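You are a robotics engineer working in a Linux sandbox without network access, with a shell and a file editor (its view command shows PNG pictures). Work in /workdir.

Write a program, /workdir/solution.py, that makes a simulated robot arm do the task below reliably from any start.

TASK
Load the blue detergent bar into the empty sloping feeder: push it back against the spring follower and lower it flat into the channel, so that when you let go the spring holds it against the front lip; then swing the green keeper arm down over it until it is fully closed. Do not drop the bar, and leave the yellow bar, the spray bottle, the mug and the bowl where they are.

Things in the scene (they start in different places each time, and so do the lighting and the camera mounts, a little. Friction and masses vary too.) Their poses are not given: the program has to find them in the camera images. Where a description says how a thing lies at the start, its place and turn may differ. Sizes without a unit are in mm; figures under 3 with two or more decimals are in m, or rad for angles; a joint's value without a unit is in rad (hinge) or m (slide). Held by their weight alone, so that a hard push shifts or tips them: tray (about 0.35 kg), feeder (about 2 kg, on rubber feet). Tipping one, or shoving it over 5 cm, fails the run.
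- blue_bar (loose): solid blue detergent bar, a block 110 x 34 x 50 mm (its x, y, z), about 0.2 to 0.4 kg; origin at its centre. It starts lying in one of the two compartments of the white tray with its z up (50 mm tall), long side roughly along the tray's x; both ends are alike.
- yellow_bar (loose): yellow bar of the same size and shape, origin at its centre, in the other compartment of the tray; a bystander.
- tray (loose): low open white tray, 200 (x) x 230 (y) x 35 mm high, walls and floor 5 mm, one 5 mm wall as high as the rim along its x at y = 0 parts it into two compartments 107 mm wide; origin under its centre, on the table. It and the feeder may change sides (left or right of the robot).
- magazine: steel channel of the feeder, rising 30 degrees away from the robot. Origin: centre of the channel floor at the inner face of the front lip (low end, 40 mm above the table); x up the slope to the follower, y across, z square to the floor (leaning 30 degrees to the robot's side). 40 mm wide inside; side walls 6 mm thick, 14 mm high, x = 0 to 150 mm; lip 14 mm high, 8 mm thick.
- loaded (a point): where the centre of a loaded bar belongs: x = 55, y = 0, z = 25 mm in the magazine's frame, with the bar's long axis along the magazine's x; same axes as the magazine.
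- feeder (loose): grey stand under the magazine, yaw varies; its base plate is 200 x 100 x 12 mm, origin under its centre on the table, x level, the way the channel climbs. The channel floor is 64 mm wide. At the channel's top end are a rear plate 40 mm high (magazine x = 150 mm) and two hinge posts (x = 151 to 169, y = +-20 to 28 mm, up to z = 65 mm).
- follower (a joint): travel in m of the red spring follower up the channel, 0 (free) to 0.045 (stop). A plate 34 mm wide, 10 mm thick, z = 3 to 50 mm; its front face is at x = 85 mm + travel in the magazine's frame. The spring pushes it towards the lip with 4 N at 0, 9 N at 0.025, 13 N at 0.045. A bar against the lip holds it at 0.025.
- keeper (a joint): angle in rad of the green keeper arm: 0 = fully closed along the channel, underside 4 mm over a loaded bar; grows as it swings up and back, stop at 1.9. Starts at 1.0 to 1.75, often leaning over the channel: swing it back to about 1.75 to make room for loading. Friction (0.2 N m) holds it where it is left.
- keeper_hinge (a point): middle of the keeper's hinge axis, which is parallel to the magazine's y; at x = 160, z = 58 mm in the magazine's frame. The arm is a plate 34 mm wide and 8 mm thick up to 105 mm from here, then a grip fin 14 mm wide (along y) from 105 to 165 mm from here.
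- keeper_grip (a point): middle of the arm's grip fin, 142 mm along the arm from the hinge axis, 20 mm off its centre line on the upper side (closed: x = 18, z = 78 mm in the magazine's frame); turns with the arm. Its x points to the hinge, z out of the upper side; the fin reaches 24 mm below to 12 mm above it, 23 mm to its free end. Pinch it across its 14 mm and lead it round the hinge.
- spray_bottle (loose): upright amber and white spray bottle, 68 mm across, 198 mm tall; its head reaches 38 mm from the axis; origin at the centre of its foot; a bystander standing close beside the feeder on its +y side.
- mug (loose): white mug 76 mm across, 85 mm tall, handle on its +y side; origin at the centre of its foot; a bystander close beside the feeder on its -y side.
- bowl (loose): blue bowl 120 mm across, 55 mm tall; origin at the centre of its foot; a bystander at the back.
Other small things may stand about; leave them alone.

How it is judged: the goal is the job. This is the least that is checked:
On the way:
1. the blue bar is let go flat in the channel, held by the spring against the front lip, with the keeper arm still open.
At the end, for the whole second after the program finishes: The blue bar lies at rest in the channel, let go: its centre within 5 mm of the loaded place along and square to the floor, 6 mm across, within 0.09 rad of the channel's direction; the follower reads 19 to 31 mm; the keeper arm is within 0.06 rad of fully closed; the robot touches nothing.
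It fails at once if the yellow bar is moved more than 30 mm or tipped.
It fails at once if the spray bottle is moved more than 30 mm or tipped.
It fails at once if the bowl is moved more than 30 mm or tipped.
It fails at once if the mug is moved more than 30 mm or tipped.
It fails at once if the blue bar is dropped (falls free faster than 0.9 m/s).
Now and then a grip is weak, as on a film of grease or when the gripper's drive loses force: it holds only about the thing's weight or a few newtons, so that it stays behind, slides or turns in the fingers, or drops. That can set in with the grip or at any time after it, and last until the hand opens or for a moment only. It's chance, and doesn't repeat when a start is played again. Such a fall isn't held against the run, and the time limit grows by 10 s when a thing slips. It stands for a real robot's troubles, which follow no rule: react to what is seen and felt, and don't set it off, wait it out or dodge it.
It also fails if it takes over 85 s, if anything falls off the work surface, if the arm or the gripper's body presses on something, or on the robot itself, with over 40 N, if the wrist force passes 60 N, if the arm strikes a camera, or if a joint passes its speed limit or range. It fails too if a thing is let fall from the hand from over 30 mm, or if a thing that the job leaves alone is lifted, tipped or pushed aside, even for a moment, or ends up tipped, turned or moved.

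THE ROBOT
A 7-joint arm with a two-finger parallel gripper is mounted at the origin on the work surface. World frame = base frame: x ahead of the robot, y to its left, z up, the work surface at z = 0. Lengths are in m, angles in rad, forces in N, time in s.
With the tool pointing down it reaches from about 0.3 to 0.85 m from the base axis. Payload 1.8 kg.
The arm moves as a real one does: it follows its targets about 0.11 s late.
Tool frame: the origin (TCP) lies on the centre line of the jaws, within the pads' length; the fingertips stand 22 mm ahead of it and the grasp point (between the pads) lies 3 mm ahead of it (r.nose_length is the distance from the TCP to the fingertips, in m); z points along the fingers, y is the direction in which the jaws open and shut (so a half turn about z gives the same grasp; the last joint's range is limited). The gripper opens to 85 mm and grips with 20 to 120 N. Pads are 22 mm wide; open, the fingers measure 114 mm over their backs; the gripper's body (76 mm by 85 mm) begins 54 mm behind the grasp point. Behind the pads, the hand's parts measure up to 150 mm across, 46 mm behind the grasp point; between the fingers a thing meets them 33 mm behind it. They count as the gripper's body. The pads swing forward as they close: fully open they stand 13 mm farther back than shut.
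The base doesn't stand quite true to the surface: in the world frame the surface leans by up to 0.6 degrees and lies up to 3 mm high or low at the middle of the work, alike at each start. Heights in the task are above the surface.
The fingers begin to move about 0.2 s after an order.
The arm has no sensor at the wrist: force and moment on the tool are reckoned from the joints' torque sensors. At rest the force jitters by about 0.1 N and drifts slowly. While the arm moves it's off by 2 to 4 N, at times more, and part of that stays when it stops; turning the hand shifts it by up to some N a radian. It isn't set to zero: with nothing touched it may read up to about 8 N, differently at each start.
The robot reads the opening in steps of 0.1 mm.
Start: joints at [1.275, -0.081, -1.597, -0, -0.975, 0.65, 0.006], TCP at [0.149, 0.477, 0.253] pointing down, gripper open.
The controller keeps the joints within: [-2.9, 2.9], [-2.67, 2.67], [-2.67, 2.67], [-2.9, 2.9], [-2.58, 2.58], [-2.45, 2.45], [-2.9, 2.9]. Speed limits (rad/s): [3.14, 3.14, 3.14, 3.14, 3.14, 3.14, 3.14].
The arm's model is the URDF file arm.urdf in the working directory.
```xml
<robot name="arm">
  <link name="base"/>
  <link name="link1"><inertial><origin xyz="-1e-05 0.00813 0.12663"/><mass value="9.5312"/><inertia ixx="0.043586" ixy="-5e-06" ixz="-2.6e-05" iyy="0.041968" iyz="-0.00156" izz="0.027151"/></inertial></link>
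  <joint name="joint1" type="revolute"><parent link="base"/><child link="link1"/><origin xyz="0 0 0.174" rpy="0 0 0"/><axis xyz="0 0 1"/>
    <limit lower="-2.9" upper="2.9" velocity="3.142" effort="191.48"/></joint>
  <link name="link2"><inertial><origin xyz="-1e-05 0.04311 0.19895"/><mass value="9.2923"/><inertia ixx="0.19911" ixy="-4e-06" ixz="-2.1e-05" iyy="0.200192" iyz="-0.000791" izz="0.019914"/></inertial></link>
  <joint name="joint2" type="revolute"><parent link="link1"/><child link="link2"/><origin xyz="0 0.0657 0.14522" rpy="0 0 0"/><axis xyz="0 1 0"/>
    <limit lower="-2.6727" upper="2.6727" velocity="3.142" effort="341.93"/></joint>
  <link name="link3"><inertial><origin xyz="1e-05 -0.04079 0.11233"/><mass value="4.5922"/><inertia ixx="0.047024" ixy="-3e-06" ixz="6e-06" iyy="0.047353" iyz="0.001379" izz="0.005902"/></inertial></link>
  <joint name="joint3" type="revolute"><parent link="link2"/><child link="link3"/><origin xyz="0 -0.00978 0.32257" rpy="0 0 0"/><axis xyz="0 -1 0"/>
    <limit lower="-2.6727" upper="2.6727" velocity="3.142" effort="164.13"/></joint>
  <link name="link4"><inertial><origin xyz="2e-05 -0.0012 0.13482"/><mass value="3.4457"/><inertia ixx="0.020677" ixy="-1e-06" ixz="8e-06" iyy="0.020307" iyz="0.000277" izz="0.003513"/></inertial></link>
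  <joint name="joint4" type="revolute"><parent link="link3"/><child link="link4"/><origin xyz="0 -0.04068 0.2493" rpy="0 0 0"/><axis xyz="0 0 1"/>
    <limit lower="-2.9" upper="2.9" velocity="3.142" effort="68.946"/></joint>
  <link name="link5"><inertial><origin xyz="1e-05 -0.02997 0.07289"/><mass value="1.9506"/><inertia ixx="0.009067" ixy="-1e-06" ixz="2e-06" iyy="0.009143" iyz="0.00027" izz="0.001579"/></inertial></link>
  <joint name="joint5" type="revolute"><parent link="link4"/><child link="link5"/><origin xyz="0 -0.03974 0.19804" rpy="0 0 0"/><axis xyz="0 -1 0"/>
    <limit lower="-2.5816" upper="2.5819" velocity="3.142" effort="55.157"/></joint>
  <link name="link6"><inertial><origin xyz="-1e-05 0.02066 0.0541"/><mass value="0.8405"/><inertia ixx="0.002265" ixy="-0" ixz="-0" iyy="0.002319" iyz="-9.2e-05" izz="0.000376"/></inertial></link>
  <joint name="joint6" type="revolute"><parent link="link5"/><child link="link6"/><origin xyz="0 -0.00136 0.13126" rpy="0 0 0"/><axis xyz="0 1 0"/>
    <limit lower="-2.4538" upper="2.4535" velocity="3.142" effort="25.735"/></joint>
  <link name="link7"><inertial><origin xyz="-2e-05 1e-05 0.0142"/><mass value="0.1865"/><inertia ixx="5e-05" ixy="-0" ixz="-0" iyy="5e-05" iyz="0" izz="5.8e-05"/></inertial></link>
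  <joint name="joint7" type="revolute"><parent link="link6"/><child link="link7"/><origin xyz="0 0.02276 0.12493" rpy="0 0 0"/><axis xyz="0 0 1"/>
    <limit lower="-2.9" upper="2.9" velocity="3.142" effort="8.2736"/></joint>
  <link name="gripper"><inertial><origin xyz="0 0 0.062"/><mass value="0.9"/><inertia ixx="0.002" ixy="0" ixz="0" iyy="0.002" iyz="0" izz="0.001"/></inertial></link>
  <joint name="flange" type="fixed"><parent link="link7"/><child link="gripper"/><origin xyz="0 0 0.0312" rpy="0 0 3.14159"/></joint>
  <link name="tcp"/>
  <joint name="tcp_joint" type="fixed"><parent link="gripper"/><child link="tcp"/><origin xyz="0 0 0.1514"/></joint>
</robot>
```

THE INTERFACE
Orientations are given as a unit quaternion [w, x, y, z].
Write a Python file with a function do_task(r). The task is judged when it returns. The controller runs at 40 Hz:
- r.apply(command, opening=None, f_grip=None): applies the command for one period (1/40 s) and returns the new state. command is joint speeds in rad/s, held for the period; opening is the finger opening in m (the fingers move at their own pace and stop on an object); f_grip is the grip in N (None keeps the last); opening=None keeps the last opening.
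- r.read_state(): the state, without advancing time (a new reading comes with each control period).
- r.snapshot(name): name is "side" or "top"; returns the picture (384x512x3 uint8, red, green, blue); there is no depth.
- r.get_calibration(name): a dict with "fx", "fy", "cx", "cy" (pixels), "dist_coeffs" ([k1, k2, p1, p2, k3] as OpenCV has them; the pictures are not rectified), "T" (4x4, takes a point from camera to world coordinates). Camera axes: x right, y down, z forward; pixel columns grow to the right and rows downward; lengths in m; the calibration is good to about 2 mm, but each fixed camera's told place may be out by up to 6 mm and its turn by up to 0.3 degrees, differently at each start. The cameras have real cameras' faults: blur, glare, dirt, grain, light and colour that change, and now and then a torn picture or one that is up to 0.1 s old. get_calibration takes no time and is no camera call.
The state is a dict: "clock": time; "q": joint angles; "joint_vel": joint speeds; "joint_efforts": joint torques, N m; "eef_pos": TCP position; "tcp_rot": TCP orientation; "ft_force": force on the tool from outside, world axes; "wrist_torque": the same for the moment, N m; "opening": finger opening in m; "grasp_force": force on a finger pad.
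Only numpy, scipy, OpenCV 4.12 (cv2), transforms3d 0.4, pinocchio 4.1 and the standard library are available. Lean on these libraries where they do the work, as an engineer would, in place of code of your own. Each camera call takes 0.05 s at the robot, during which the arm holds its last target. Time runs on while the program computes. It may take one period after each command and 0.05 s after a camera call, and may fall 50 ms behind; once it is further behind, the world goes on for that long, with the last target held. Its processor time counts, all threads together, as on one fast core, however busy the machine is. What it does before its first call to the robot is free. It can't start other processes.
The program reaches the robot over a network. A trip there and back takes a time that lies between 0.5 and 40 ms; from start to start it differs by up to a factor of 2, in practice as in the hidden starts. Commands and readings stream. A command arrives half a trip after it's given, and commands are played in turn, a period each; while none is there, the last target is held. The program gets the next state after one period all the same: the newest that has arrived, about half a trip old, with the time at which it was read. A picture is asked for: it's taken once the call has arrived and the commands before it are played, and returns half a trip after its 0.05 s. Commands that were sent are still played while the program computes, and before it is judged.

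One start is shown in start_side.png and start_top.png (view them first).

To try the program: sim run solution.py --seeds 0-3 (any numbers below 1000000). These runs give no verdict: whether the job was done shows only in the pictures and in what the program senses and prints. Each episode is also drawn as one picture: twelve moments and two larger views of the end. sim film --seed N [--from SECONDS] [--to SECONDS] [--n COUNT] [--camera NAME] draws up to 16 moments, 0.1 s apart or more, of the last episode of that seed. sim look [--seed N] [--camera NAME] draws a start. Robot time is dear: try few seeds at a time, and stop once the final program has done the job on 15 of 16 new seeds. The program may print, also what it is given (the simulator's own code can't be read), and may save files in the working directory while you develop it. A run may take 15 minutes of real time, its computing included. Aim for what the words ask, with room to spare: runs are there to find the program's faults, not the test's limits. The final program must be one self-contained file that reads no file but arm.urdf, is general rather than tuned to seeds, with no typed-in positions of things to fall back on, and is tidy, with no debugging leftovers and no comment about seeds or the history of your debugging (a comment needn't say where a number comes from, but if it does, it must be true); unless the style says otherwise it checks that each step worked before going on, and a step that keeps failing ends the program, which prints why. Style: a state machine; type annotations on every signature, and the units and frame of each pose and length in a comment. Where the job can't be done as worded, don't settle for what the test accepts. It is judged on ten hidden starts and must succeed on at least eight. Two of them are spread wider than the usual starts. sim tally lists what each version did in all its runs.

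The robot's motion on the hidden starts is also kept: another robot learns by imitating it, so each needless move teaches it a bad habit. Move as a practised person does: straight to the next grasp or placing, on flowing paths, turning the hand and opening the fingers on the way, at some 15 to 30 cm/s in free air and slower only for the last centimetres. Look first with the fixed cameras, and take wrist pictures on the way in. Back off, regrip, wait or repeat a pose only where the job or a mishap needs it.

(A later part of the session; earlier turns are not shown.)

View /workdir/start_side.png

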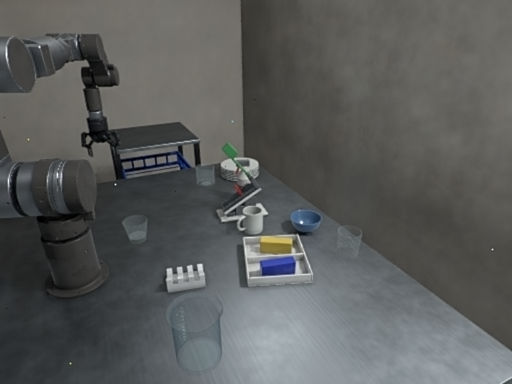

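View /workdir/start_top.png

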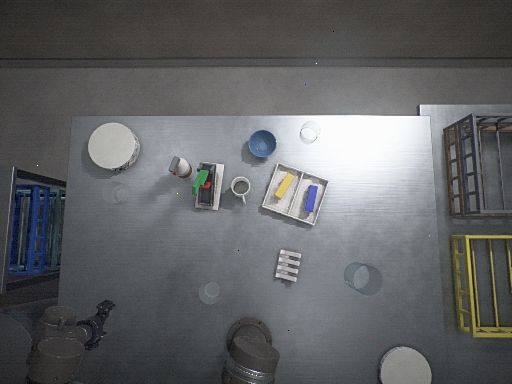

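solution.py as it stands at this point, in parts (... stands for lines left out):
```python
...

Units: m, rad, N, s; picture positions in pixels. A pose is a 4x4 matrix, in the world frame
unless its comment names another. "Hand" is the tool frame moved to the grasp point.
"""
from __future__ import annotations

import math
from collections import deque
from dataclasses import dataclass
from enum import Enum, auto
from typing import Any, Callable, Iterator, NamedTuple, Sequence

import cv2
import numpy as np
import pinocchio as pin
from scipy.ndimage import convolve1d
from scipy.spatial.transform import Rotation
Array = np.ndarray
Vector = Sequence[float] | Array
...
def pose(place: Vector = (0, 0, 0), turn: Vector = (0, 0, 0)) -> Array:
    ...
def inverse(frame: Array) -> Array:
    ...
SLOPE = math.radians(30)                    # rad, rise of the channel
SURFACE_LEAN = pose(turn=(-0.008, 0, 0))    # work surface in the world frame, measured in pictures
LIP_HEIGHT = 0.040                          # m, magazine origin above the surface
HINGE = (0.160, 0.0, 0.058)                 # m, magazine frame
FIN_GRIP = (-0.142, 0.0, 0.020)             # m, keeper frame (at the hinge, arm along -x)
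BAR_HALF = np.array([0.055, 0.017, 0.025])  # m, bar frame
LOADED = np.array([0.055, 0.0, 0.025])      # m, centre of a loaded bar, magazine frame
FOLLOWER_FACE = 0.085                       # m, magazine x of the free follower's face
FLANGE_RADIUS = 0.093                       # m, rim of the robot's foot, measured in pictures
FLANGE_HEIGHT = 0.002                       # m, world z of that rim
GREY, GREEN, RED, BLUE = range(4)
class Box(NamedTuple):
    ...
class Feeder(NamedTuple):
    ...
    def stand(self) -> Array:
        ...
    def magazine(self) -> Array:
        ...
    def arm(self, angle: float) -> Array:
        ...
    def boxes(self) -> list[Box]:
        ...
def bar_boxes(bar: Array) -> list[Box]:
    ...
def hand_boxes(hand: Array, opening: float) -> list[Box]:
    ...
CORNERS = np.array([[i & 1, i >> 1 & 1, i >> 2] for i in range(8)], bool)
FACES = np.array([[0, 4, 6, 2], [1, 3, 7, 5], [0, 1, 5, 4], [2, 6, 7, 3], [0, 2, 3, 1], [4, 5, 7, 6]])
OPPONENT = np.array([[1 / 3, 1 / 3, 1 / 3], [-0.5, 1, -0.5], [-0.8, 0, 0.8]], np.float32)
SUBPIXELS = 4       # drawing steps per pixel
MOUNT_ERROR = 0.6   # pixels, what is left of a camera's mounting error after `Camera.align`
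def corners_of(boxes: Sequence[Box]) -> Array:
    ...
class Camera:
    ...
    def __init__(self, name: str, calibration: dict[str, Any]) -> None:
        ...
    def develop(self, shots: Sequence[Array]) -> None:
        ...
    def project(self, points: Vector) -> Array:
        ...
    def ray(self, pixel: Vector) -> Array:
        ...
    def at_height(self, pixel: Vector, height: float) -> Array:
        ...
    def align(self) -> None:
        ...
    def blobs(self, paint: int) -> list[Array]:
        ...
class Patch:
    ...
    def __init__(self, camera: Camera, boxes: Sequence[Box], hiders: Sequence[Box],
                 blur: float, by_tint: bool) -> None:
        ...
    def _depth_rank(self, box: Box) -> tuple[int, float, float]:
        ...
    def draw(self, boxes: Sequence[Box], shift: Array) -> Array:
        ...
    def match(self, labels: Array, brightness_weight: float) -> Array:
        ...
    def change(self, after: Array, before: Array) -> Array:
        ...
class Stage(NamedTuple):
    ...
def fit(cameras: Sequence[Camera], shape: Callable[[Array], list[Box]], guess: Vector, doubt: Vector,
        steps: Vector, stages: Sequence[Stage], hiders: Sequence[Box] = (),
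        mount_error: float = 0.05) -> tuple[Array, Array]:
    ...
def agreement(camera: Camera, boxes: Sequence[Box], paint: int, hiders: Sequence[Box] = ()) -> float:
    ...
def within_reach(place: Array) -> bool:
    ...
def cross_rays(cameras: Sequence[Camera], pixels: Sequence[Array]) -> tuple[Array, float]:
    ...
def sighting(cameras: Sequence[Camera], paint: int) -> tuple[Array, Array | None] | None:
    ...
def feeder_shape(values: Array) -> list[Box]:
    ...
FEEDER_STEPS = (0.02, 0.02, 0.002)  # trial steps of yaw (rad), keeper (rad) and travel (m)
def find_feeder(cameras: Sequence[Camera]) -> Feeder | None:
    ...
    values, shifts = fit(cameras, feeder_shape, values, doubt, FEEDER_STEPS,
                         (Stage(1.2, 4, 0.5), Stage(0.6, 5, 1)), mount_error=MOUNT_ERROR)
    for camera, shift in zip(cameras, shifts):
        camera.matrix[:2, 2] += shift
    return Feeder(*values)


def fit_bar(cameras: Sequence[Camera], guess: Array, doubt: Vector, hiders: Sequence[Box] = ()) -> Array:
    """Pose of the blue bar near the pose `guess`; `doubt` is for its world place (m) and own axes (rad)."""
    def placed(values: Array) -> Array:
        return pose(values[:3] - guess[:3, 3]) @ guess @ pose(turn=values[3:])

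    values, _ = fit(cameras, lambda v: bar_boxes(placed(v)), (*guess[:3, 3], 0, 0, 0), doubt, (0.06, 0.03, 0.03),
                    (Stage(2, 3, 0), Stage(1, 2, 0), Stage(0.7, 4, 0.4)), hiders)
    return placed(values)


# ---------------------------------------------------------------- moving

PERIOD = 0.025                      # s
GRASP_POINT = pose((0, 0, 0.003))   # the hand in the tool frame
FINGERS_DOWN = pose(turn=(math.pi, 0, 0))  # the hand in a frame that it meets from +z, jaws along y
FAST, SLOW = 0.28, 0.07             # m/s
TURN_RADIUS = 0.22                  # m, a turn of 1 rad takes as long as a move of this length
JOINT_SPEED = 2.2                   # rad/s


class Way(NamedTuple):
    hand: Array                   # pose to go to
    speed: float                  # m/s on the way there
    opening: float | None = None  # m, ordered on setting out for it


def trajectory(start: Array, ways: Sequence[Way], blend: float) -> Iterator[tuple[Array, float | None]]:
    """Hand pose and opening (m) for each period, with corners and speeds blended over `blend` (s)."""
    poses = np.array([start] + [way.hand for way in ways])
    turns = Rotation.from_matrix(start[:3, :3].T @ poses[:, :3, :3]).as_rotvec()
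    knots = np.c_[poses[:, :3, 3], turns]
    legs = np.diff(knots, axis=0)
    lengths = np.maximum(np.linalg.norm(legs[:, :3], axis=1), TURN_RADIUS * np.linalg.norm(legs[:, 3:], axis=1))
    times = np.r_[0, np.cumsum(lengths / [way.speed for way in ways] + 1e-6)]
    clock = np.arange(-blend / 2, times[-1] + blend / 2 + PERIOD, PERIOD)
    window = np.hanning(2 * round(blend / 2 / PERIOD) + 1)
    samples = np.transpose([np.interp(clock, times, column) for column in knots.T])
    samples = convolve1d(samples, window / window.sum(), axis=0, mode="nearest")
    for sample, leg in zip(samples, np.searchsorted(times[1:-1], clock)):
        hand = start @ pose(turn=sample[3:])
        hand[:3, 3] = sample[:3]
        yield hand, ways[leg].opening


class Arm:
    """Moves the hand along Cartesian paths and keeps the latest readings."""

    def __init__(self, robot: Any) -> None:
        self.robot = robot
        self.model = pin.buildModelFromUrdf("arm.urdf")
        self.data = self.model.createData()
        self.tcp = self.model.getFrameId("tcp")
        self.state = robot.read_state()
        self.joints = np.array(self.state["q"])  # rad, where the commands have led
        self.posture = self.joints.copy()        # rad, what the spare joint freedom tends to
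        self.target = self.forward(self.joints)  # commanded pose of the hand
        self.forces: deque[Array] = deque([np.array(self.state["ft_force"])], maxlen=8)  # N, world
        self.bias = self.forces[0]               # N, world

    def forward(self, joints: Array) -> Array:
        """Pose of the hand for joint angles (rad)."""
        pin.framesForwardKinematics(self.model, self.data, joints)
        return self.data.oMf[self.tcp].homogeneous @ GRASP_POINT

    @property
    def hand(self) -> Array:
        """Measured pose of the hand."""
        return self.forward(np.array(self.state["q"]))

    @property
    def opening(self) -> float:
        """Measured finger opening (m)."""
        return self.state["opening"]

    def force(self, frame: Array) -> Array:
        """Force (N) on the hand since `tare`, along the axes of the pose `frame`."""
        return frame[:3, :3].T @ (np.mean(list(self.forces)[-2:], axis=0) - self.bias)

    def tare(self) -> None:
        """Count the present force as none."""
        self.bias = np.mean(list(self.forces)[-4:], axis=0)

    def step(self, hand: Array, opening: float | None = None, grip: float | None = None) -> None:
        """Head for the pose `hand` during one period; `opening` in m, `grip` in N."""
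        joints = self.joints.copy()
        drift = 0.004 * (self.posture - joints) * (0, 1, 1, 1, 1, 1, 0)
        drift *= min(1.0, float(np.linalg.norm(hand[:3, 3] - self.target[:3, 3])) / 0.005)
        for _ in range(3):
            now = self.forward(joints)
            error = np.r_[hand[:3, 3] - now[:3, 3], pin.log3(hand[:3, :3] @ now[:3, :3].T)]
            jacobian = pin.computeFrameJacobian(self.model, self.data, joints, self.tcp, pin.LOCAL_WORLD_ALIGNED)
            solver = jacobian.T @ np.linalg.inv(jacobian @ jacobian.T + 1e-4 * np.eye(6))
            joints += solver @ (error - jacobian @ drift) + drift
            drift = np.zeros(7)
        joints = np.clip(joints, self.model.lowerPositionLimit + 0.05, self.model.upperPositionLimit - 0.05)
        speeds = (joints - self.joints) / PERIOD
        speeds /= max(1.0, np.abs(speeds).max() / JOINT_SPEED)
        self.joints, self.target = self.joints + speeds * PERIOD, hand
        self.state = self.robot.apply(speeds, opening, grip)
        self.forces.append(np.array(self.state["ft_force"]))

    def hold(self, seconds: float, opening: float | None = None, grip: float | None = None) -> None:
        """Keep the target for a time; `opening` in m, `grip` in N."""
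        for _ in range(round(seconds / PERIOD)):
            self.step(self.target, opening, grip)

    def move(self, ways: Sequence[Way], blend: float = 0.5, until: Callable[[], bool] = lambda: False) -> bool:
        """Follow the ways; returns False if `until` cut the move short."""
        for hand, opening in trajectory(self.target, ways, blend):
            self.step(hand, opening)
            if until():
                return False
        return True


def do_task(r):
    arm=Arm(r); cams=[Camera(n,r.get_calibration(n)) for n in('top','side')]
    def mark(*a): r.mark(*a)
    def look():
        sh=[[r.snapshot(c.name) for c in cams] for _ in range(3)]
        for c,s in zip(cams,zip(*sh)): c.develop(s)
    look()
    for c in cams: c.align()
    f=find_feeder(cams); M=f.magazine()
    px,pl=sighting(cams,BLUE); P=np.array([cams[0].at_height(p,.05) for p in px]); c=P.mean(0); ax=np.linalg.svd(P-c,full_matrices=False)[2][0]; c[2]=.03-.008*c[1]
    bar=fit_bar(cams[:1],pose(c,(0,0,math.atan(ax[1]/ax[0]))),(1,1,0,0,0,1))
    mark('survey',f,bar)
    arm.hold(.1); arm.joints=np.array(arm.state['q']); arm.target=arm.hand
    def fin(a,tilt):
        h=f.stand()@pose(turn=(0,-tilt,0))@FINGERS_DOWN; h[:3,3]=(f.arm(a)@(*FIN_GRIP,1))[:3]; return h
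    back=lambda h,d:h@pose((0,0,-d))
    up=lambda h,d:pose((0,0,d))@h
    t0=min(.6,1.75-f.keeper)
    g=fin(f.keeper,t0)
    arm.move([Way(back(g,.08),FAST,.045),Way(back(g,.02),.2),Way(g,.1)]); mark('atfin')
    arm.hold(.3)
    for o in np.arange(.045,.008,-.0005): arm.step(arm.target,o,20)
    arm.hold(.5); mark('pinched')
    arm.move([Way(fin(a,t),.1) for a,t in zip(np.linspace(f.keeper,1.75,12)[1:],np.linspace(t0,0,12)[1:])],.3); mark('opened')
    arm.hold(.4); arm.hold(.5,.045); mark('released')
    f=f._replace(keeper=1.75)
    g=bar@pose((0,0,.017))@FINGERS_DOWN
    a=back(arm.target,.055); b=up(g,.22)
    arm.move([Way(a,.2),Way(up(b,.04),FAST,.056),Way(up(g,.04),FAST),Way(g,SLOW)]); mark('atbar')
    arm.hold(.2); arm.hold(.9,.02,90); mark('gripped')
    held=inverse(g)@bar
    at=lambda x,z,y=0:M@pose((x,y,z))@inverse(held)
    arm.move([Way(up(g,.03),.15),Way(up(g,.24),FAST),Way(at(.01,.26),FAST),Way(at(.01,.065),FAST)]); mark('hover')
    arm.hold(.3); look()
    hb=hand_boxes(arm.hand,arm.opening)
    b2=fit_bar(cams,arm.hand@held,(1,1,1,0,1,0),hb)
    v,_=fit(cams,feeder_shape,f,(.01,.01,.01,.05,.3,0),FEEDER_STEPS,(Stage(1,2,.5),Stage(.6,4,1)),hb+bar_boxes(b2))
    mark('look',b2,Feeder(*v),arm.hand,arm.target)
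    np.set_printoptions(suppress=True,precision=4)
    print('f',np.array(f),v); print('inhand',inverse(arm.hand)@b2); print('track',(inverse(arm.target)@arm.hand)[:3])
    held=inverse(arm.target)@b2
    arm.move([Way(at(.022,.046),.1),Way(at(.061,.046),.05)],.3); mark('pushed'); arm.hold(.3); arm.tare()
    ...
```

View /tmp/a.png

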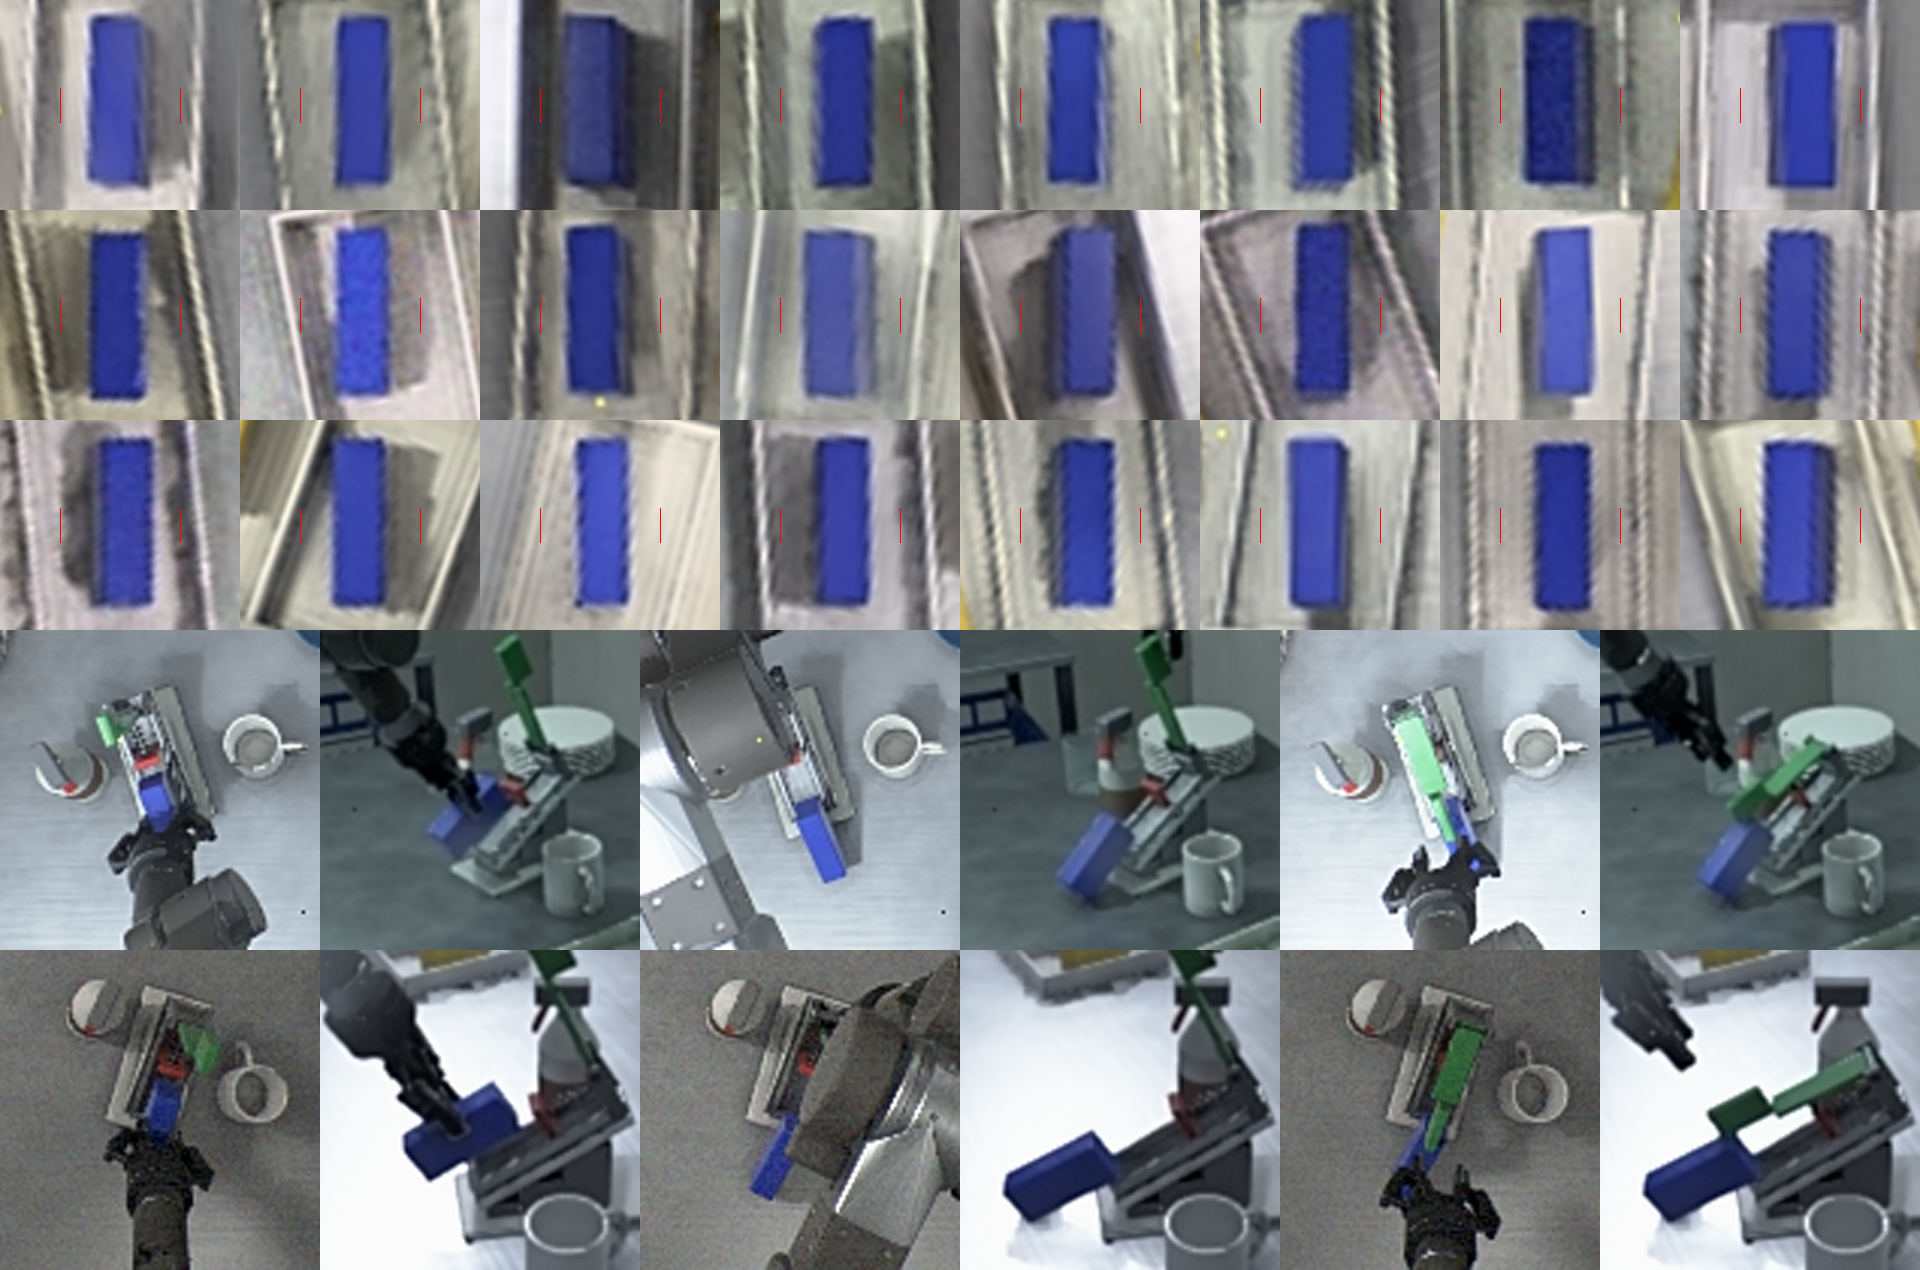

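```bash
cd /workdir; python - <<'E'
s=open('p2.py').read()
s=s[:s.index("class Arm:")].rstrip()+'''


class Arm:
    """Moves the hand along Cartesian paths and keeps the latest readings."""

    def __init__(self, robot: Any) -> None:
        self.robot = robot
        self.model = pin.buildModelFromUrdf("arm.urdf")
        self.data = self.model.createData()
        self.tcp = self.model.getFrameId("tcp")
        self.state = robot.read_state()
        # The arm hangs a little below its start target until it first moves.
        at_start = np.abs(self.state["q"] - START_JOINTS).max() < 0.03
        self.joints = np.array(START_JOINTS if at_start else self.state["q"])  # rad, the controller's target
        self.targets = deque([self.forward(self.joints)], maxlen=LAG_PERIODS + 1)  # recent wanted hand poses
        self.trim = np.zeros(6)  # m and rad, world: added to the target to make up for yielding under load
        self.forces = deque([np.array(self.state["ft_force"])], maxlen=4)  # N, world
        self.bias = self.forces[0]  # N, world

    def forward(self, joints: Array) -> Array:
        """Pose of the hand for joint angles (rad)."""
        pin.framesForwardKinematics(self.model, self.data, joints)
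        return self.data.oMf[self.tcp].homogeneous @ GRASP_POINT

    @property
    def hand(self) -> Array:
        """Measured pose of the hand."""
        return self.forward(np.array(self.state["q"]))

    @property
    def target(self) -> Array:
        """Wanted pose of the hand."""
        return self.targets[-1]

    @property
    def opening(self) -> float:
        """Measured finger opening (m)."""
        return self.state["opening"]

    def force(self, frame: Array) -> Array:
        """Force (N) on the hand since `tare`, along the axes of the pose `frame`."""
        return frame[:3, :3].T @ (np.mean(list(self.forces)[-2:], axis=0) - self.bias)

    def tare(self) -> None:
        """Count the present force as none."""
        self.bias = np.mean(self.forces, axis=0)

    def step(self, hand: Array, opening: float | None = None, grip: float | None = None, firm: bool = False) -> None:
        """Head for the pose `hand` for one period; `opening` in m, `grip` in N; `firm` resists loads."""
        if firm:
            self.trim = np.clip(self.trim + 3 * PERIOD * gap(self.hand, self.targets[0]), -MAX_TRIM, MAX_TRIM)
        else:
            self.trim *= 0.85
        joints = self.joints.copy()
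        pace = min(1.0, float(np.linalg.norm(gap(self.target, hand))) / 0.006)
        drift = 0.01 * pace * POSTURE_WEIGHTS * (START_JOINTS - joints)
        for _ in range(3):
            error = gap(self.forward(joints), hand) + self.trim
            jacobian = pin.computeFrameJacobian(self.model, self.data, joints, self.tcp, pin.LOCAL_WORLD_ALIGNED)
            joints += drift + jacobian.T @ np.linalg.solve(jacobian @ jacobian.T + 1e-4 * np.eye(6),
                                                           error - jacobian @ drift)
            drift = np.zeros(7)
        joints = np.clip(joints, self.model.lowerPositionLimit + 0.05, self.model.upperPositionLimit - 0.05)
        speeds = (joints - self.joints) / PERIOD
        speeds /= max(1.0, np.abs(speeds).max() / JOINT_SPEED)
        self.joints = self.joints + speeds * PERIOD
        self.targets.append(hand)
        self.state = self.robot.apply(speeds, opening, grip)
        self.forces.append(np.array(self.state["ft_force"]))

    def hold(self, seconds: float, opening: float | None = None, grip: float | None = None,
             until: Callable[[], bool] = never, firm: bool = False) -> bool:
        """Keep the target until a condition holds (True) or the time is up; `opening` in m, `grip` in N."""
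        for _ in range(round(seconds / PERIOD)):
            self.step(self.target, opening, grip, firm)
            if until():
                return True
        return False

    def move(self, ways: Sequence[Way], blend: float = 0.7, until: Callable[[], bool] = never,
             firm: bool = False) -> bool:
        """Follow the ways, blended over `blend` (s); returns False if `until` cut the move short."""
        for hand, opening in trajectory(self.target, ways, blend):
            self.step(hand, opening, firm=firm)
            if until():
                return False
        return True

    def brake(self) -> None:
        """Come smoothly to rest after a move was cut short in free air."""
        stride = gap(self.targets[-2], self.target)[:3]
        for share in np.linspace(0.9, 0, 10):
            self.step(shifted(self.target, share * stride))

    def stop_at_contact(self) -> None:
        """Take back what was commanded along the fingers beyond the place the hand has reached."""
        self.step(backed(self.target, (inverse(self.hand) @ self.target)[2, 3]), firm=True)

    def settle(self, seconds: float = 0.6) -> None:
        """Let the hand catch up with its target."""
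        self.hold(seconds, until=lambda: np.linalg.norm(gap(self.hand, self.target)[:3]) < 0.0015)

    def let_go(self, opening: float) -> None:
        """Open the fingers to `opening` (m) and wait until they are free."""
        self.hold(0.8, opening, until=lambda: self.opening > opening - 0.004)
'''
s=s.replace('''JOINT_SPEED = 2.2                   # rad/s
''','''JOINT_SPEED = 2.2                   # rad/s
LAG_PERIODS = 5                     # from a command to the reading that shows it
MAX_TRIM = np.array([0.015] * 3 + [0.04] * 3)  # m and rad
START_JOINTS = np.array([1.275, -0.081, -1.597, 0, -0.975, 0.65, 0.006])  # rad
POSTURE_WEIGHTS = np.array([0, 1, 4, 2, 1, 0.3, 0])  # how hard the spare freedom pulls each joint to its start


def never() -> bool:
    """A condition that does not end a move."""
    return False


def gap(start: Array, end: Array) -> Array:
    """Shift (m) and turn (rad) from one pose to another, in world axes."""
    return np.r_[end[:3, 3] - start[:3, 3], pin.log3(end[:3, :3] @ start[:3, :3].T)]


def shifted(frame: Array, shift: Vector) -> Array:
    """The pose moved by `shift` (m, world)."""
    return pose(shift) @ frame


def at_level(frame: Array, height: float) -> Array:
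    """The pose moved straight up or down to the world z `height` (m)."""
    return shifted(frame, (0, 0, height - frame[2, 3]))


def backed(hand: Array, distance: float) -> Array:
    """The pose `hand` drawn back along the fingers by `distance` (m)."""
    return hand @ pose((0, 0, -distance))
''')
open('p2.py','w').write(s)
E
cat > p3.py <<'E'


# ---------------------------------------------------------------- the job

KEEPER_OPEN = 1.75       # rad, where the keeper is swung to
KEEPER_ROOMY = 1.62      # rad, from here on it is out of the way already
FIN_OPENING = 0.040      # m, fingers about to pinch the fin
BAR_OPENING = 0.056      # m, fingers about to grip the bar
SLIM_OPENING = 0.044     # m, fingers off the bar and still clear of the spray bottle
FIN_FORCE, BAR_FORCE = 20.0, 90.0  # N
BAR_GRASP = pose((0, 0, 0.021)) @ FINGERS_DOWN  # hand in the bar's frame: fingertips above the tray's rim
TRAY_FLOOR = 0.005       # m, above the surface
HOVER = (0.010, 0, 0.066)    # m, magazine frame: the bar's centre for the last look,
ENTRY = (0.022, 0, 0.046)    # just short of the follower and above the walls,
PUSHED = (0.061, 0, 0.046)   # and with the near end past the lip
MAX_VISITS = 4           # of any one state


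class State(Enum):
    SURVEY = auto()
    OPEN_KEEPER = auto()
    PICK = auto()
    CARRY = auto()
    ALIGN = auto()
    INSERT = auto()
    RELEASE = auto()
    CLOSE_KEEPER = auto()
    CHECK_CLOSED = auto()
    FIND_KEEPER = auto()
    FIND_BAR = auto()
    REGRIP = auto()
    DONE = auto()


class Stuck(Exception):
    """The job cannot go on, for the reason given."""


def surface_height(place: Array) -> float:
    """World z (m) of the work surface under a world place (m)."""
    return float(SURFACE_LEAN[2, :2] @ place[:2])


def lying_bar(top: Camera, patch: Array, height: float) -> Array:
    """Rough pose of a level bar from its pixels in the top picture, centre `height` (m) above the surface."""
    points = np.array([top.at_height(pixel, 1.5 * height) for pixel in patch[::3]])
    centre = points.mean(axis=0)
    along = np.linalg.svd(points - centre, full_matrices=False)[2][0]
    centre[2] = surface_height(centre) + height
    return pose(centre, (0, 0, math.atan2(along[1], along[0])))


class Loader:
    """The state machine: each state's method does its step, checks it and returns the next state."""

    def __init__(self, robot: Any) -> None:
        self.robot = robot
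        self.arm = Arm(robot)
        self.cameras = [Camera(name, robot.get_calibration(name)) for name in ("top", "side")]
        self.feeder = Feeder(0, 0, 0, 0, 0, 0)
        self.bar = np.eye(4)    # pose of the bar as last known
        self.home = np.eye(4)   # pose of the bar in the tray at the start
        self.held = inverse(BAR_GRASP)  # pose of the bar in the hand's frame
        self.sight_error = np.zeros(3)  # m, world: seen minus true place, at the feeder
        self.loaded = False
        self.misses = 0         # insertions that failed with the present grip

    def run(self) -> None:
        """Go from state to state until the job is done."""
        visits: Counter[State] = Counter()
        state = State.SURVEY
        while state is not State.DONE:
            visits[state] += 1
            if visits[state] > MAX_VISITS:
                raise Stuck(f"{state.name} was tried {MAX_VISITS} times without getting on")
            state = getattr(self, state.name.lower())()

    # ---- helpers

    def look(self, cameras: Sequence[Camera]) -> Array:
        """Take new pictures; returns the pose of the hand in them."""
        shots, hands = [], []
        for _ in range(3):
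            shots.append([self.robot.snapshot(camera.name) for camera in cameras])
            self.arm.state = self.robot.read_state()
            hands.append(self.arm.hand)
        for camera, series in zip(cameras, zip(*shots)):
            camera.develop(series)
        return hands[1]

    def facing(self, bar: Array) -> Array:
        """Of the bar's four alike poses, the one with z upward and x the way the channel climbs."""
        if bar[2, 2] < 0:
            bar = bar @ pose(turn=(math.pi, 0, 0))
        return bar if bar[:3, 0] @ self.feeder.stand()[:3, 0] > 0 else bar @ pose(turn=(0, 0, math.pi))

    def hand_at_fin(self, angle: float) -> Array:
        """Pose of the hand on the fin for a keeper angle (rad); it leans to the robot as the keeper closes."""
        hand = self.feeder.stand() @ pose(turn=(0, -SLOPE * (1 - angle / KEEPER_OPEN), 0)) @ FINGERS_DOWN
        hand[:3, 3] = (self.feeder.arm(angle) @ (*FIN_GRIP, 1))[:3] - self.sight_error
        return hand

    def hand_for_bar(self, centre: Vector) -> Array:
        """Pose of the hand that holds the bar flat with its centre (m) there in the magazine's frame."""
        return self.feeder.magazine() @ pose(centre) @ inverse(self.held)

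    def bar_in_channel(self) -> Array:
        """Centre (m) of the held bar in the magazine's frame."""
        return (inverse(self.feeder.magazine()) @ self.arm.hand @ self.held)[:3, 3]

    def bar_lost(self) -> bool:
        """Whether the fingers have closed further than the bar lets them."""
        return self.arm.opening < 0.026

    def fin_lost(self) -> bool:
        """Whether the fingers have closed further than the fin lets them."""
        return self.arm.opening < 0.009

    def bumped(self) -> bool:
        """Whether something pushes back along the fingers."""
        return self.arm.force(self.arm.target)[2] < -10

    def travel_level(self, hand: Array) -> float:
        """World z (m) at which the hand carries the bar between that pose and the feeder."""
        on_bottle_side = (inverse(self.feeder.stand()) @ hand)[1, 3] > 0.03
        return 0.295 if on_bottle_side else 0.21

    def gateway(self, level: float) -> Array:
        """Pose of the hand at the world z `level` (m) before the feeder, clear of the open keeper."""
        hand = self.feeder.stand() @ pose((-0.055, 0, 0), (0, -SLOPE / 2, 0)) @ FINGERS_DOWN
        return at_level(hand, level)

    def pinch_fin(self) -> bool:
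        """Close the fingers on the fin, and tell whether it is between them."""
        self.arm.tare()
        self.arm.hold(0.8, 0.0, FIN_FORCE, until=lambda: self.arm.state["grasp_force"] > FIN_FORCE / 2)
        return 0.009 < self.arm.opening < 0.02

    def swing(self, ways: Sequence[Way], until: Callable[[], bool]) -> bool:
        """Lead the pinched fin along, giving way to the hinge; returns False if `until` cut it short."""
        give = np.zeros(3)  # m, world
        hinge = self.feeder.arm(0)
        for hand, _ in trajectory(self.arm.target, ways, 0.3):
            outward = self.arm.hand[:3, 3] - hinge[:3, 3]
            force = self.arm.force(np.eye(4))
            for axis, slack in ((outward / np.linalg.norm(outward), 4.0), (hinge[:3, 1], 2.0)):
                load = force @ axis
                give += axis * np.clip(load - np.clip(load, -slack, slack), -15, 15) * 0.0008 * PERIOD
            self.arm.step(shifted(hand, give))
            if until():
                return False
        return True

    def arc(self, start: float, end: float, speed: float) -> list[Way]:
        """Ways that lead the fin from one keeper angle (rad) to another at `speed` (m/s)."""
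        angles = np.linspace(start, end, 2 + int(abs(end - start) / 0.06))[1:]
        return [Way(self.hand_at_fin(angle), speed) for angle in angles]

    def refit_feeder(self, hiders: Sequence[Box]) -> None:
        """Update the feeder's pose and the keeper's angle from the latest pictures."""
        values, _ = fit(self.cameras, feeder_shape, self.feeder, (0.003, 0.003, 0.0005, 0.015, 0.3, 0),
                        FEEDER_STEPS, (Stage(1.2, 2, 0.5), Stage(0.6, 3, 1)), hiders)
        self.feeder = Feeder(*values)

    def keeper_angle(self, hiders: Sequence[Box]) -> float:
        """The keeper's angle (rad) in the latest pictures, wherever in its range it is."""
        side = self.cameras[1]
        swept = [box for angle in (0, 0.5, 1.2, 1.9) for box in self.feeder._replace(keeper=angle).boxes()[-1:]]
        tint = side.tints[..., GREEN - 1]
        def greenness(angle: float) -> float:
            points = np.array([(-x, 0, z, 1) for x in (0.115, 0.135, 0.155) for z in (0.005, 0.023)])
            columns, rows = side.project((points @ self.feeder.arm(angle).T)[:, :3]).round().astype(int).T
            return float(tint[rows.clip(0, len(tint) - 1), columns.clip(0, tint.shape[1] - 1)].sum())
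        rough = self.feeder._replace(keeper=max(np.linspace(0, 1.9, 39), key=greenness))
        values, _ = fit(self.cameras, feeder_shape, rough, (0.002, 0.002, 0.0005, 0, 1, 0), FEEDER_STEPS,
                        (Stage(1.5, 2, 0), Stage(0.6, 3, 0.5)), hiders)
        return Feeder(*values).keeper

    def bar_is_loaded(self, hiders: Sequence[Box]) -> bool:
        """Whether the latest side picture shows the bar flat in the channel and against the lip."""
        side = self.cameras[1]
        place = self.feeder.magazine() @ pose(LOADED)
        near_wall = Box(self.feeder.magazine(), (-0.009, -0.027, -0.01), (0.15, -0.020, 0.015))
        hiders = [*hiders, near_wall, *(box for box in self.feeder.boxes() if box.paint == GREEN)]
        self.bar = fit_bar([side], place, (0.02, 0.02, 0.02, 0, 0.5, 0), hiders, True)
        error = inverse(place) @ self.bar
        score = agreement(side, bar_boxes(self.bar), BLUE, hiders)
        NOTE.append(f'agree {score:.2f}')
        return score > 0.75 and np.abs(error[(0, 2), 3]).max() < 0.006 and abs(error[0, 2]) < 0.09

    # ---- states

    def survey(self) -> State:
        """Find the feeder and the bar."""
        self.look(self.cameras)
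        for camera in self.cameras:
            camera.align()
        top = self.cameras[0]
        feeder, seen = find_feeder(self.cameras), sighting(self.cameras, BLUE)
        if feeder is None or seen is None:
            print("The feeder or the blue bar is not to be seen.")
            return State.SURVEY
        self.feeder = feeder
        bar = fit_bar([top], lying_bar(top, seen[0], TRAY_FLOOR + BAR_HALF[2]), (1, 1, 0, 0, 0, 1))
        self.bar = self.home = self.facing(bar)
        scores = [agreement(camera, feeder.boxes(), GREEN) for camera in self.cameras]
        if min(*scores, agreement(top, bar_boxes(bar), BLUE)) < 0.7:
            print("The feeder or the blue bar does not match the pictures.")
            return State.SURVEY
        return State.PICK if feeder.keeper > KEEPER_ROOMY else State.OPEN_KEEPER

    def open_keeper(self) -> State:
        """Pinch the fin and swing the keeper back."""
        arm, fin = self.arm, self.hand_at_fin(self.feeder.keeper)
        arm.move([Way(backed(fin, 0.085), FAST, FIN_OPENING), Way(backed(fin, 0.015), 0.2), Way(fin, SLOW)], 0.6)
        held = self.pinch_fin() and self.swing(self.arc(self.feeder.keeper, KEEPER_OPEN, 0.14), self.fin_lost)
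        arm.let_go(FIN_OPENING)
        if not held:
            print("The fin slipped out of the fingers.")
            return State.FIND_KEEPER
        self.feeder = self.feeder._replace(keeper=KEEPER_OPEN)
        return State.PICK

    def pick(self) -> State:
        """Come down on the bar and grip it across its width."""
        arm, grasp = self.arm, self.bar @ BAR_GRASP
        start, above = arm.target, backed(grasp, 0.10)
        ways = []
        fin = self.hand_at_fin(self.feeder.keeper)
        if np.linalg.norm(gap(start, fin)[:3]) < 0.05:
            start = backed(start, 0.06)
            ways.append(Way(start, 0.2))
        if np.linalg.norm(gap(start, above)[:2]) > 0.12:
            # Keep above the keeper's tip while passing the feeder, and above the spray bottle elsewhere.
            way = gap(start, above)[:2]
            to_fin = gap(start, fin)[:2]
            share = np.clip(to_fin @ way / (way @ way), 0, 1)
            if share > 0.1 and np.linalg.norm(to_fin - share * way) < 0.14:
                over = shifted(above, (*((share - 1) * way), 0))
                ways.append(Way(at_level(over, fin[2, 3] + 0.09), FAST, BAR_OPENING))
            above = at_level(above, 0.27)
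        ways += [Way(above, FAST, BAR_OPENING), Way(backed(grasp, 0.025), FAST), Way(grasp, SLOW)]
        arm.move(ways)
        arm.hold(0.8, 0.0, BAR_FORCE, until=lambda: arm.state["grasp_force"] > BAR_FORCE / 2)
        arm.hold(0.075)
        self.held, self.misses = inverse(arm.hand) @ self.bar, 0
        self.held = pose((self.held[0, 3], 0, self.held[2, 3])) @ FINGERS_DOWN
        if not 0.026 < arm.opening < 0.038:
            print("The fingers did not close on the bar.")
            return State.FIND_BAR
        return State.CARRY

    def carry(self) -> State:
        """Lift the bar over the bystanders and bring it in front of the follower."""
        arm, start = self.arm, self.arm.target
        level = self.travel_level(start)
        ways = [Way(shifted(start, (0, 0, 0.02)), 0.12), Way(at_level(start, level), FAST),
                Way(self.gateway(level), FAST),
                Way(self.hand_for_bar(np.add(HOVER, (-0.005, 0, 0.015))), 0.22), Way(self.hand_for_bar(HOVER), SLOW)]
        if not arm.move(ways, until=self.bar_lost):
            print("The bar slipped out of the fingers.")
            arm.brake()
            return State.FIND_BAR
        return State.ALIGN

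    def align(self) -> State:
        """See the bar and the channel in the same pictures, which cancels the cameras' errors."""
        self.arm.settle()
        hand = self.look(self.cameras)
        if self.bar_lost():
            print("The bar slipped out of the fingers.")
            return State.FIND_BAR
        hiders = hand_boxes(hand, self.arm.opening)
        self.bar = fit_bar(self.cameras, hand @ self.held, (1, 1, 1, 0, 1, 0), hiders)
        self.refit_feeder(hiders + bar_boxes(self.bar))
        self.held = inverse(hand) @ self.bar
        self.sight_error = hand[:3, 1] * self.held[1, 3]
        slip = BAR_GRASP @ self.held
        NOTE.append(f'slip {np.round(slip[:3,3]*1000,1)} {slip[0,2]:.3f} agree {[round(agreement(c,bar_boxes(self.bar),BLUE,hiders),2) for c in self.cameras]} yaw {self.feeder.yaw:.3f}')
        if abs(slip[0, 3]) > 0.02 or not -0.010 < slip[2, 3] < 0.012 or abs(slip[0, 2]) > 0.2 or self.misses > 1:
            print("The bar does not sit firmly in the fingers.")
            return State.REGRIP
        return State.INSERT

    def insert(self) -> State:
        """Push the follower back with the bar's far end, then lower the bar flat behind the lip."""
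        arm, channel = self.arm, self.feeder.magazine()
        arm.tare()
        arm.move([Way(self.hand_for_bar(ENTRY), 0.08), Way(self.hand_for_bar(PUSHED), 0.055)], 0.25,
                 self.bar_lost, firm=True)
        arm.hold(0.6, until=lambda: self.bar_in_channel()[0] > PUSHED[0] - 0.003, firm=True)
        spring = -arm.force(channel)[0]
        NOTE.append(f'spring {spring:.1f} {np.round(self.bar_in_channel()*1000,1)}')
        if spring > 5.5 and not self.bar_lost():
            ways = [Way(self.hand_for_bar((PUSHED[0], 0, LOADED[2] + 0.003)), 0.025),
                    Way(self.hand_for_bar((PUSHED[0], 0, LOADED[2] - 0.007)), 0.012)]
            rest = arm.force(channel)[2]
            landed = not arm.move(ways, 0.15, lambda: arm.force(channel)[2] - rest > 12, firm=True)
            arm.stop_at_contact()
            spring = -arm.force(channel)[0]
            NOTE.append(f'landed {landed} {spring:.1f} {np.round(self.bar_in_channel()*1000,1)}')
            if landed and self.bar_in_channel()[2] < LOADED[2] + 0.006:
                return State.RELEASE
        if self.bar_lost():
            print("The bar slipped out of the fingers.")
            return State.FIND_BAR
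        print("The bar did not go into the channel.")
        self.misses += 1
        arm.move([Way(self.hand_for_bar(PUSHED), SLOW), Way(self.hand_for_bar(ENTRY), SLOW),
                  Way(self.hand_for_bar(HOVER), 0.1)], 0.25, firm=True)
        return State.ALIGN

    def release(self) -> State:
        """Let the spring bring the bar to the lip, let go, go up to the fin and see that the bar stayed."""
        arm = self.arm
        seat = self.bar_in_channel()
        if PROBE: probe(self)
        arm.move([Way(self.hand_for_bar((LOADED[0], 0, seat[2])), 0.03)], 0.15)
        arm.let_go(SLIM_OPENING)
        fin = self.hand_at_fin(self.feeder.keeper)
        clear = backed(arm.target, 0.045)
        before = shifted(fin, self.feeder.stand()[:3, :3] @ (-0.065, 0, 0.035))
        arm.move([Way(clear, 0.15), Way(before, FAST, FIN_OPENING), Way(backed(fin, 0.03), 0.2), Way(fin, 0.1)], 0.45)
        hand = self.look(self.cameras[1:])
        self.loaded = self.bar_is_loaded(hand_boxes(hand, arm.opening))
        if not self.loaded:
            print("The bar is not lying in the channel.")
            return State.FIND_BAR
        return State.CLOSE_KEEPER

    def close_keeper(self) -> State:
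        """Pinch the fin and lead the keeper down until it meets its stop."""
        arm, angle = self.arm, self.feeder.keeper
        fin = self.hand_at_fin(angle)
        if np.linalg.norm(gap(arm.target, fin)[:3]) > 0.01:
            arm.move([Way(backed(fin, 0.07), FAST, FIN_OPENING), Way(backed(fin, 0.015), 0.2), Way(fin, SLOW)], 0.5)
        channel, slow_from = self.feeder.magazine(), min(0.07, angle)
        if self.pinch_fin() and self.swing(self.arc(angle, min(0.2, angle), 0.16) + self.arc(min(0.2, angle), slow_from, 0.06), self.fin_lost):
            arm.tare()
            stopped = not arm.move([Way(backed(arm.target, -0.142 * (slow_from + 0.05)), 0.018)], 0.1, lambda: arm.force(channel)[2] > 7)
            arm.stop_at_contact()
            NOTE.append(f'stop {stopped} {np.round((inverse(self.hand_at_fin(0))@arm.hand)[:3,3]*1000,1)}')
        arm.let_go(FIN_OPENING)
        return State.CHECK_CLOSED

    def check_closed(self) -> State:
        """Draw the hand away and see that the keeper is down over the loaded bar."""
        arm = self.arm
        arm.move([Way(backed(arm.target, 0.08), 0.2)], 0.4)
        hiders = hand_boxes(self.look(self.cameras), arm.opening)
        self.feeder = self.feeder._replace(travel=0.025)
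        self.feeder = self.feeder._replace(keeper=self.keeper_angle(hiders + bar_boxes(self.bar)))
        if self.feeder.keeper > 0.04:
            print("The keeper is not fully closed.")
            return State.CLOSE_KEEPER
        if not self.bar_is_loaded(hiders):
            raise Stuck("the bar has moved under the closed keeper")
        return State.DONE

    def find_keeper(self) -> State:
        raise Stuck("fk")

    def find_bar(self) -> State:
        self.arm.hold(1); self.look(self.cameras)
        raise Stuck("fb")

    def regrip(self) -> State:
        raise Stuck("rg")


def do_task(r: Any) -> None:
    """Do the job with the robot `r`, or print why it could not be done."""
    try:
        Loader(r).run()
        print("The bar is loaded and the keeper is closed.")
    except Stuck as reason:
        print(f"Giving up: {reason}.")
E
python - <<'E'
s=open('p1.py').read()
s=s.replace("from collections import deque\nfrom dataclasses import dataclass\n","from collections import Counter, deque\n")
a=s.index("def fit_bar")
s=s[:a]+'''def fit_bar(cameras: Sequence[Camera], guess: Array, doubt: Vector, hiders: Sequence[Box] = (),
            in_plane: bool = False) -> Array:
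    """Pose of the blue bar near the pose `guess`; `doubt` is for its world place (m) and own axes (rad).

    With `in_plane` the bar is taken not to have moved along its own y, which one camera cannot tell.
    """
    def placed(values: Array) -> Array:
        return pose(values[:3] - guess[:3, 3]) @ guess @ pose(turn=values[3:])

    values, _ = fit(cameras, lambda v: bar_boxes(placed(v)), (*guess[:3, 3], 0, 0, 0), doubt, (0.06, 0.03, 0.03),
                    (Stage(2, 3, 0), Stage(1, 2, 0), Stage(0.7, 4, 0.4)), hiders)
    if in_plane:
        ray, across = values[:3] - cameras[0].eye, guess[:3, 1]
        values[:3] -= ray * ((values[:3] - guess[:3, 3]) @ across) / (ray @ across)
    return placed(values)
'''
open('p1.py','w').write(s)
E
cat >> logw.py <<'E'
PROBE=True
def probe(self):
    arm=self.arm; ch=self.feeder.magazine(); s=self.bar_in_channel(); T=arm.target; out=[]
    arm.move([Way(backed(T,.004),.03)],.15,firm=True); T=arm.target; arm.hold(.3,firm=True); arm.tare()
    for d in(1,-1):
        arm.move([Way(shifted(T,ch[:3,1]*d*.012),.008)],.15,lambda:-d*arm.force(ch)[1]>8,firm=True); out.append(self.bar_in_channel()[1]*1000)
    arm.move([Way(T,.02),Way(backed(T,-.004),.02)],.15,firm=True)
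    NOTE.append(f'WALLS {np.round(out,1)} centre {np.mean(out):.1f}')
E
cat > kin.py <<'E'
from solution import *
import itertools
class R:
    def __init__(s): s.q=START_JOINTS.copy(); s.Q=[]; s.V=[]
    def read_state(s): return dict(q=s.q.copy(),ft_force=np.zeros(3),opening=.033,grasp_force=99,clock=0)
    def apply(s,v,o=None,f=None): s.q=s.q+v*.025; s.Q.append(s.q); s.V.append(v); return s.read_state()
    def get_calibration(s,n): return dict(fx=1,fy=1,cx=1,cy=1,dist_coeffs=[0]*5,T=np.eye(4))
np.set_printoptions(suppress=True,precision=2,linewidth=200)
for (x,y),yaw in itertools.product([(.33,.15),(.33,-.15),(.33,.38),(.33,-.35),(.58,.38),(.58,-.35),(.43,-.22)],(-.45,.45)):
    r=R(); L=Loader(r); L.feeder=Feeder(x,y,0,yaw,1.0,0); L.bar=pose((.5,-.3*np.sign(y),.03),(0,0,-yaw)); err=[0]
    st=L.arm.step
    def step(h,*a,**k): st(h,*a,**k); err[0]=max(err[0],np.linalg.norm(gap(L.arm.hand,h)[:3]))
    L.arm.step=step; L.pinch_fin=lambda:True
    L.open_keeper(); L.pick(); L.carry(); qh=r.q; L.arm.move([Way(L.hand_for_bar(LOADED),.1)]); L.arm.move([Way(backed(L.hand_at_fin(1.75),.03),.2)]); L.arm.move(L.arc(1.75,0,.16)+[Way(backed(L.hand_at_fin(0),.08),.2)])
    Q=np.array(r.Q); print(x,y,yaw,Q.min(0),Q.max(0),round(np.abs(r.V).max(),2),round(err[0],4),qh)
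E
cat p1.py p2.py p3.py > solution.py; python kin.py
```

```text
0.33 0.15 -0.45 [-0.54 -0.72 -2.35 -0.55 -1.52 -0.   -0.99] [ 1.31  0.31 -1.38  0.02 -0.74  0.72  1.77] 1.74 0.0 [ 1.21 -0.56 -2.35 -0.53 -1.31  0.12  1.75]
0.33 0.15 0.45 [-0.54 -1.2  -2.58 -0.04 -1.76 -0.4  -0.28] [ 1.27  0.31 -1.38  0.07 -0.73  0.73  0.12] 1.0 0.0 [ 0.43 -1.17 -2.58  0.   -1.51 -0.29 -0.02]
0.33 -0.15 -0.45 [-0.41 -1.26 -2.6  -0.11 -1.77 -0.4   0.01] [ 1.27  0.32 -1.37  0.   -0.75  0.77  0.36] 1.2 0.0 [-0.3  -1.22 -2.6  -0.09 -1.49 -0.26  0.15]
0.33 -0.15 0.45 [-1.3  -0.9  -2.35 -0.02 -1.53  0.04 -1.74] [ 1.27  0.32 -1.37  0.53 -0.75  0.77  1.  ] 1.68 0.0 [-1.19 -0.62 -2.35  0.52 -1.29  0.17 -1.71]
0.33 0.38 -0.45 [-0.54 -0.52 -2.02 -0.54 -1.17  0.32 -0.99] [ 1.41  0.3  -1.3   0.01 -0.68  0.88  1.94] 1.29 0.0 [ 1.36  0.09 -1.81 -0.52 -1.01  0.39  1.94]
0.33 0.38 0.45 [-0.54 -0.59 -2.26 -0.44 -1.2  -0.13 -0.1 ] [ 1.3   0.3  -1.13  0.03 -0.67  0.92  0.97] 0.89 0.0 [ 1.23 -0.43 -2.25 -0.44 -1.07 -0.09  0.97]
0.33 -0.35 -0.45 [-1.25 -0.96 -2.32 -0.07 -1.53 -0.13 -0.87] [ 1.27  0.3  -1.2   0.4  -0.7   0.8   0.2 ] 1.43 0.0 [-1.17 -0.57 -2.32  0.4  -1.09 -0.08 -0.87]
0.33 -0.35 0.45 [-1.4  -0.94 -2.04 -0.02 -1.53  0.33 -1.91] [ 1.27  0.31 -1.36  0.54 -0.71  0.8   1.  ] 1.53 0.0 [-1.33 -0.03 -1.9   0.52 -1.    0.41 -1.91]
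0.58 0.38 -0.45 [-0.54 -0.17 -1.78 -0.56 -0.97  0.51 -0.99] [ 1.27  0.59 -0.75  0.01 -0.45  1.35  1.57] 1.02 0.0 [ 0.92  0.36 -1.53 -0.56 -0.66  0.54  1.56]
0.58 0.38 0.45 [-0.54 -0.18 -1.95 -0.17 -0.98  0.09 -0.09] [ 1.27  0.74 -0.56  0.03 -0.39  1.44  0.31] 1.27 0.0 [ 0.67  0.03 -1.87 -0.17 -0.64  0.09  0.31]
0.58 -0.35 -0.45 [-0.59 -0.61 -1.98 -0.05 -1.28  0.09 -0.27] [ 1.27  0.66 -0.65  0.09 -0.48  1.33  0.1 ] 1.18 0.0 [-0.58 -0.04 -1.93  0.09 -0.63  0.09 -0.19]
0.58 -0.35 0.45 [-0.92 -0.61 -1.91 -0.01 -1.29  0.47 -1.52] [ 1.27  0.53 -0.82  0.55 -0.5   1.26  1.  ] 1.01 0.0 [-0.88  0.27 -1.61  0.55 -0.63  0.55 -1.52]
0.43 -0.22 -0.45 [-0.47 -0.77 -2.38 -0.07 -1.37 -0.21 -0.06] [ 1.27  0.3  -1.19  0.   -0.68  0.83  0.19] 0.97 0.0 [-0.47 -0.66 -2.37  0.   -1.06 -0.16 -0.02]
0.43 -0.22 0.45 [-1.08 -0.75 -2.09 -0.02 -1.38  0.18 -1.62] [ 1.27  0.3  -1.29  0.55 -0.69  0.81  1.  ] 1.33 0.0 [-1.   -0.24 -2.09  0.54 -1.01  0.26 -1.61]
```

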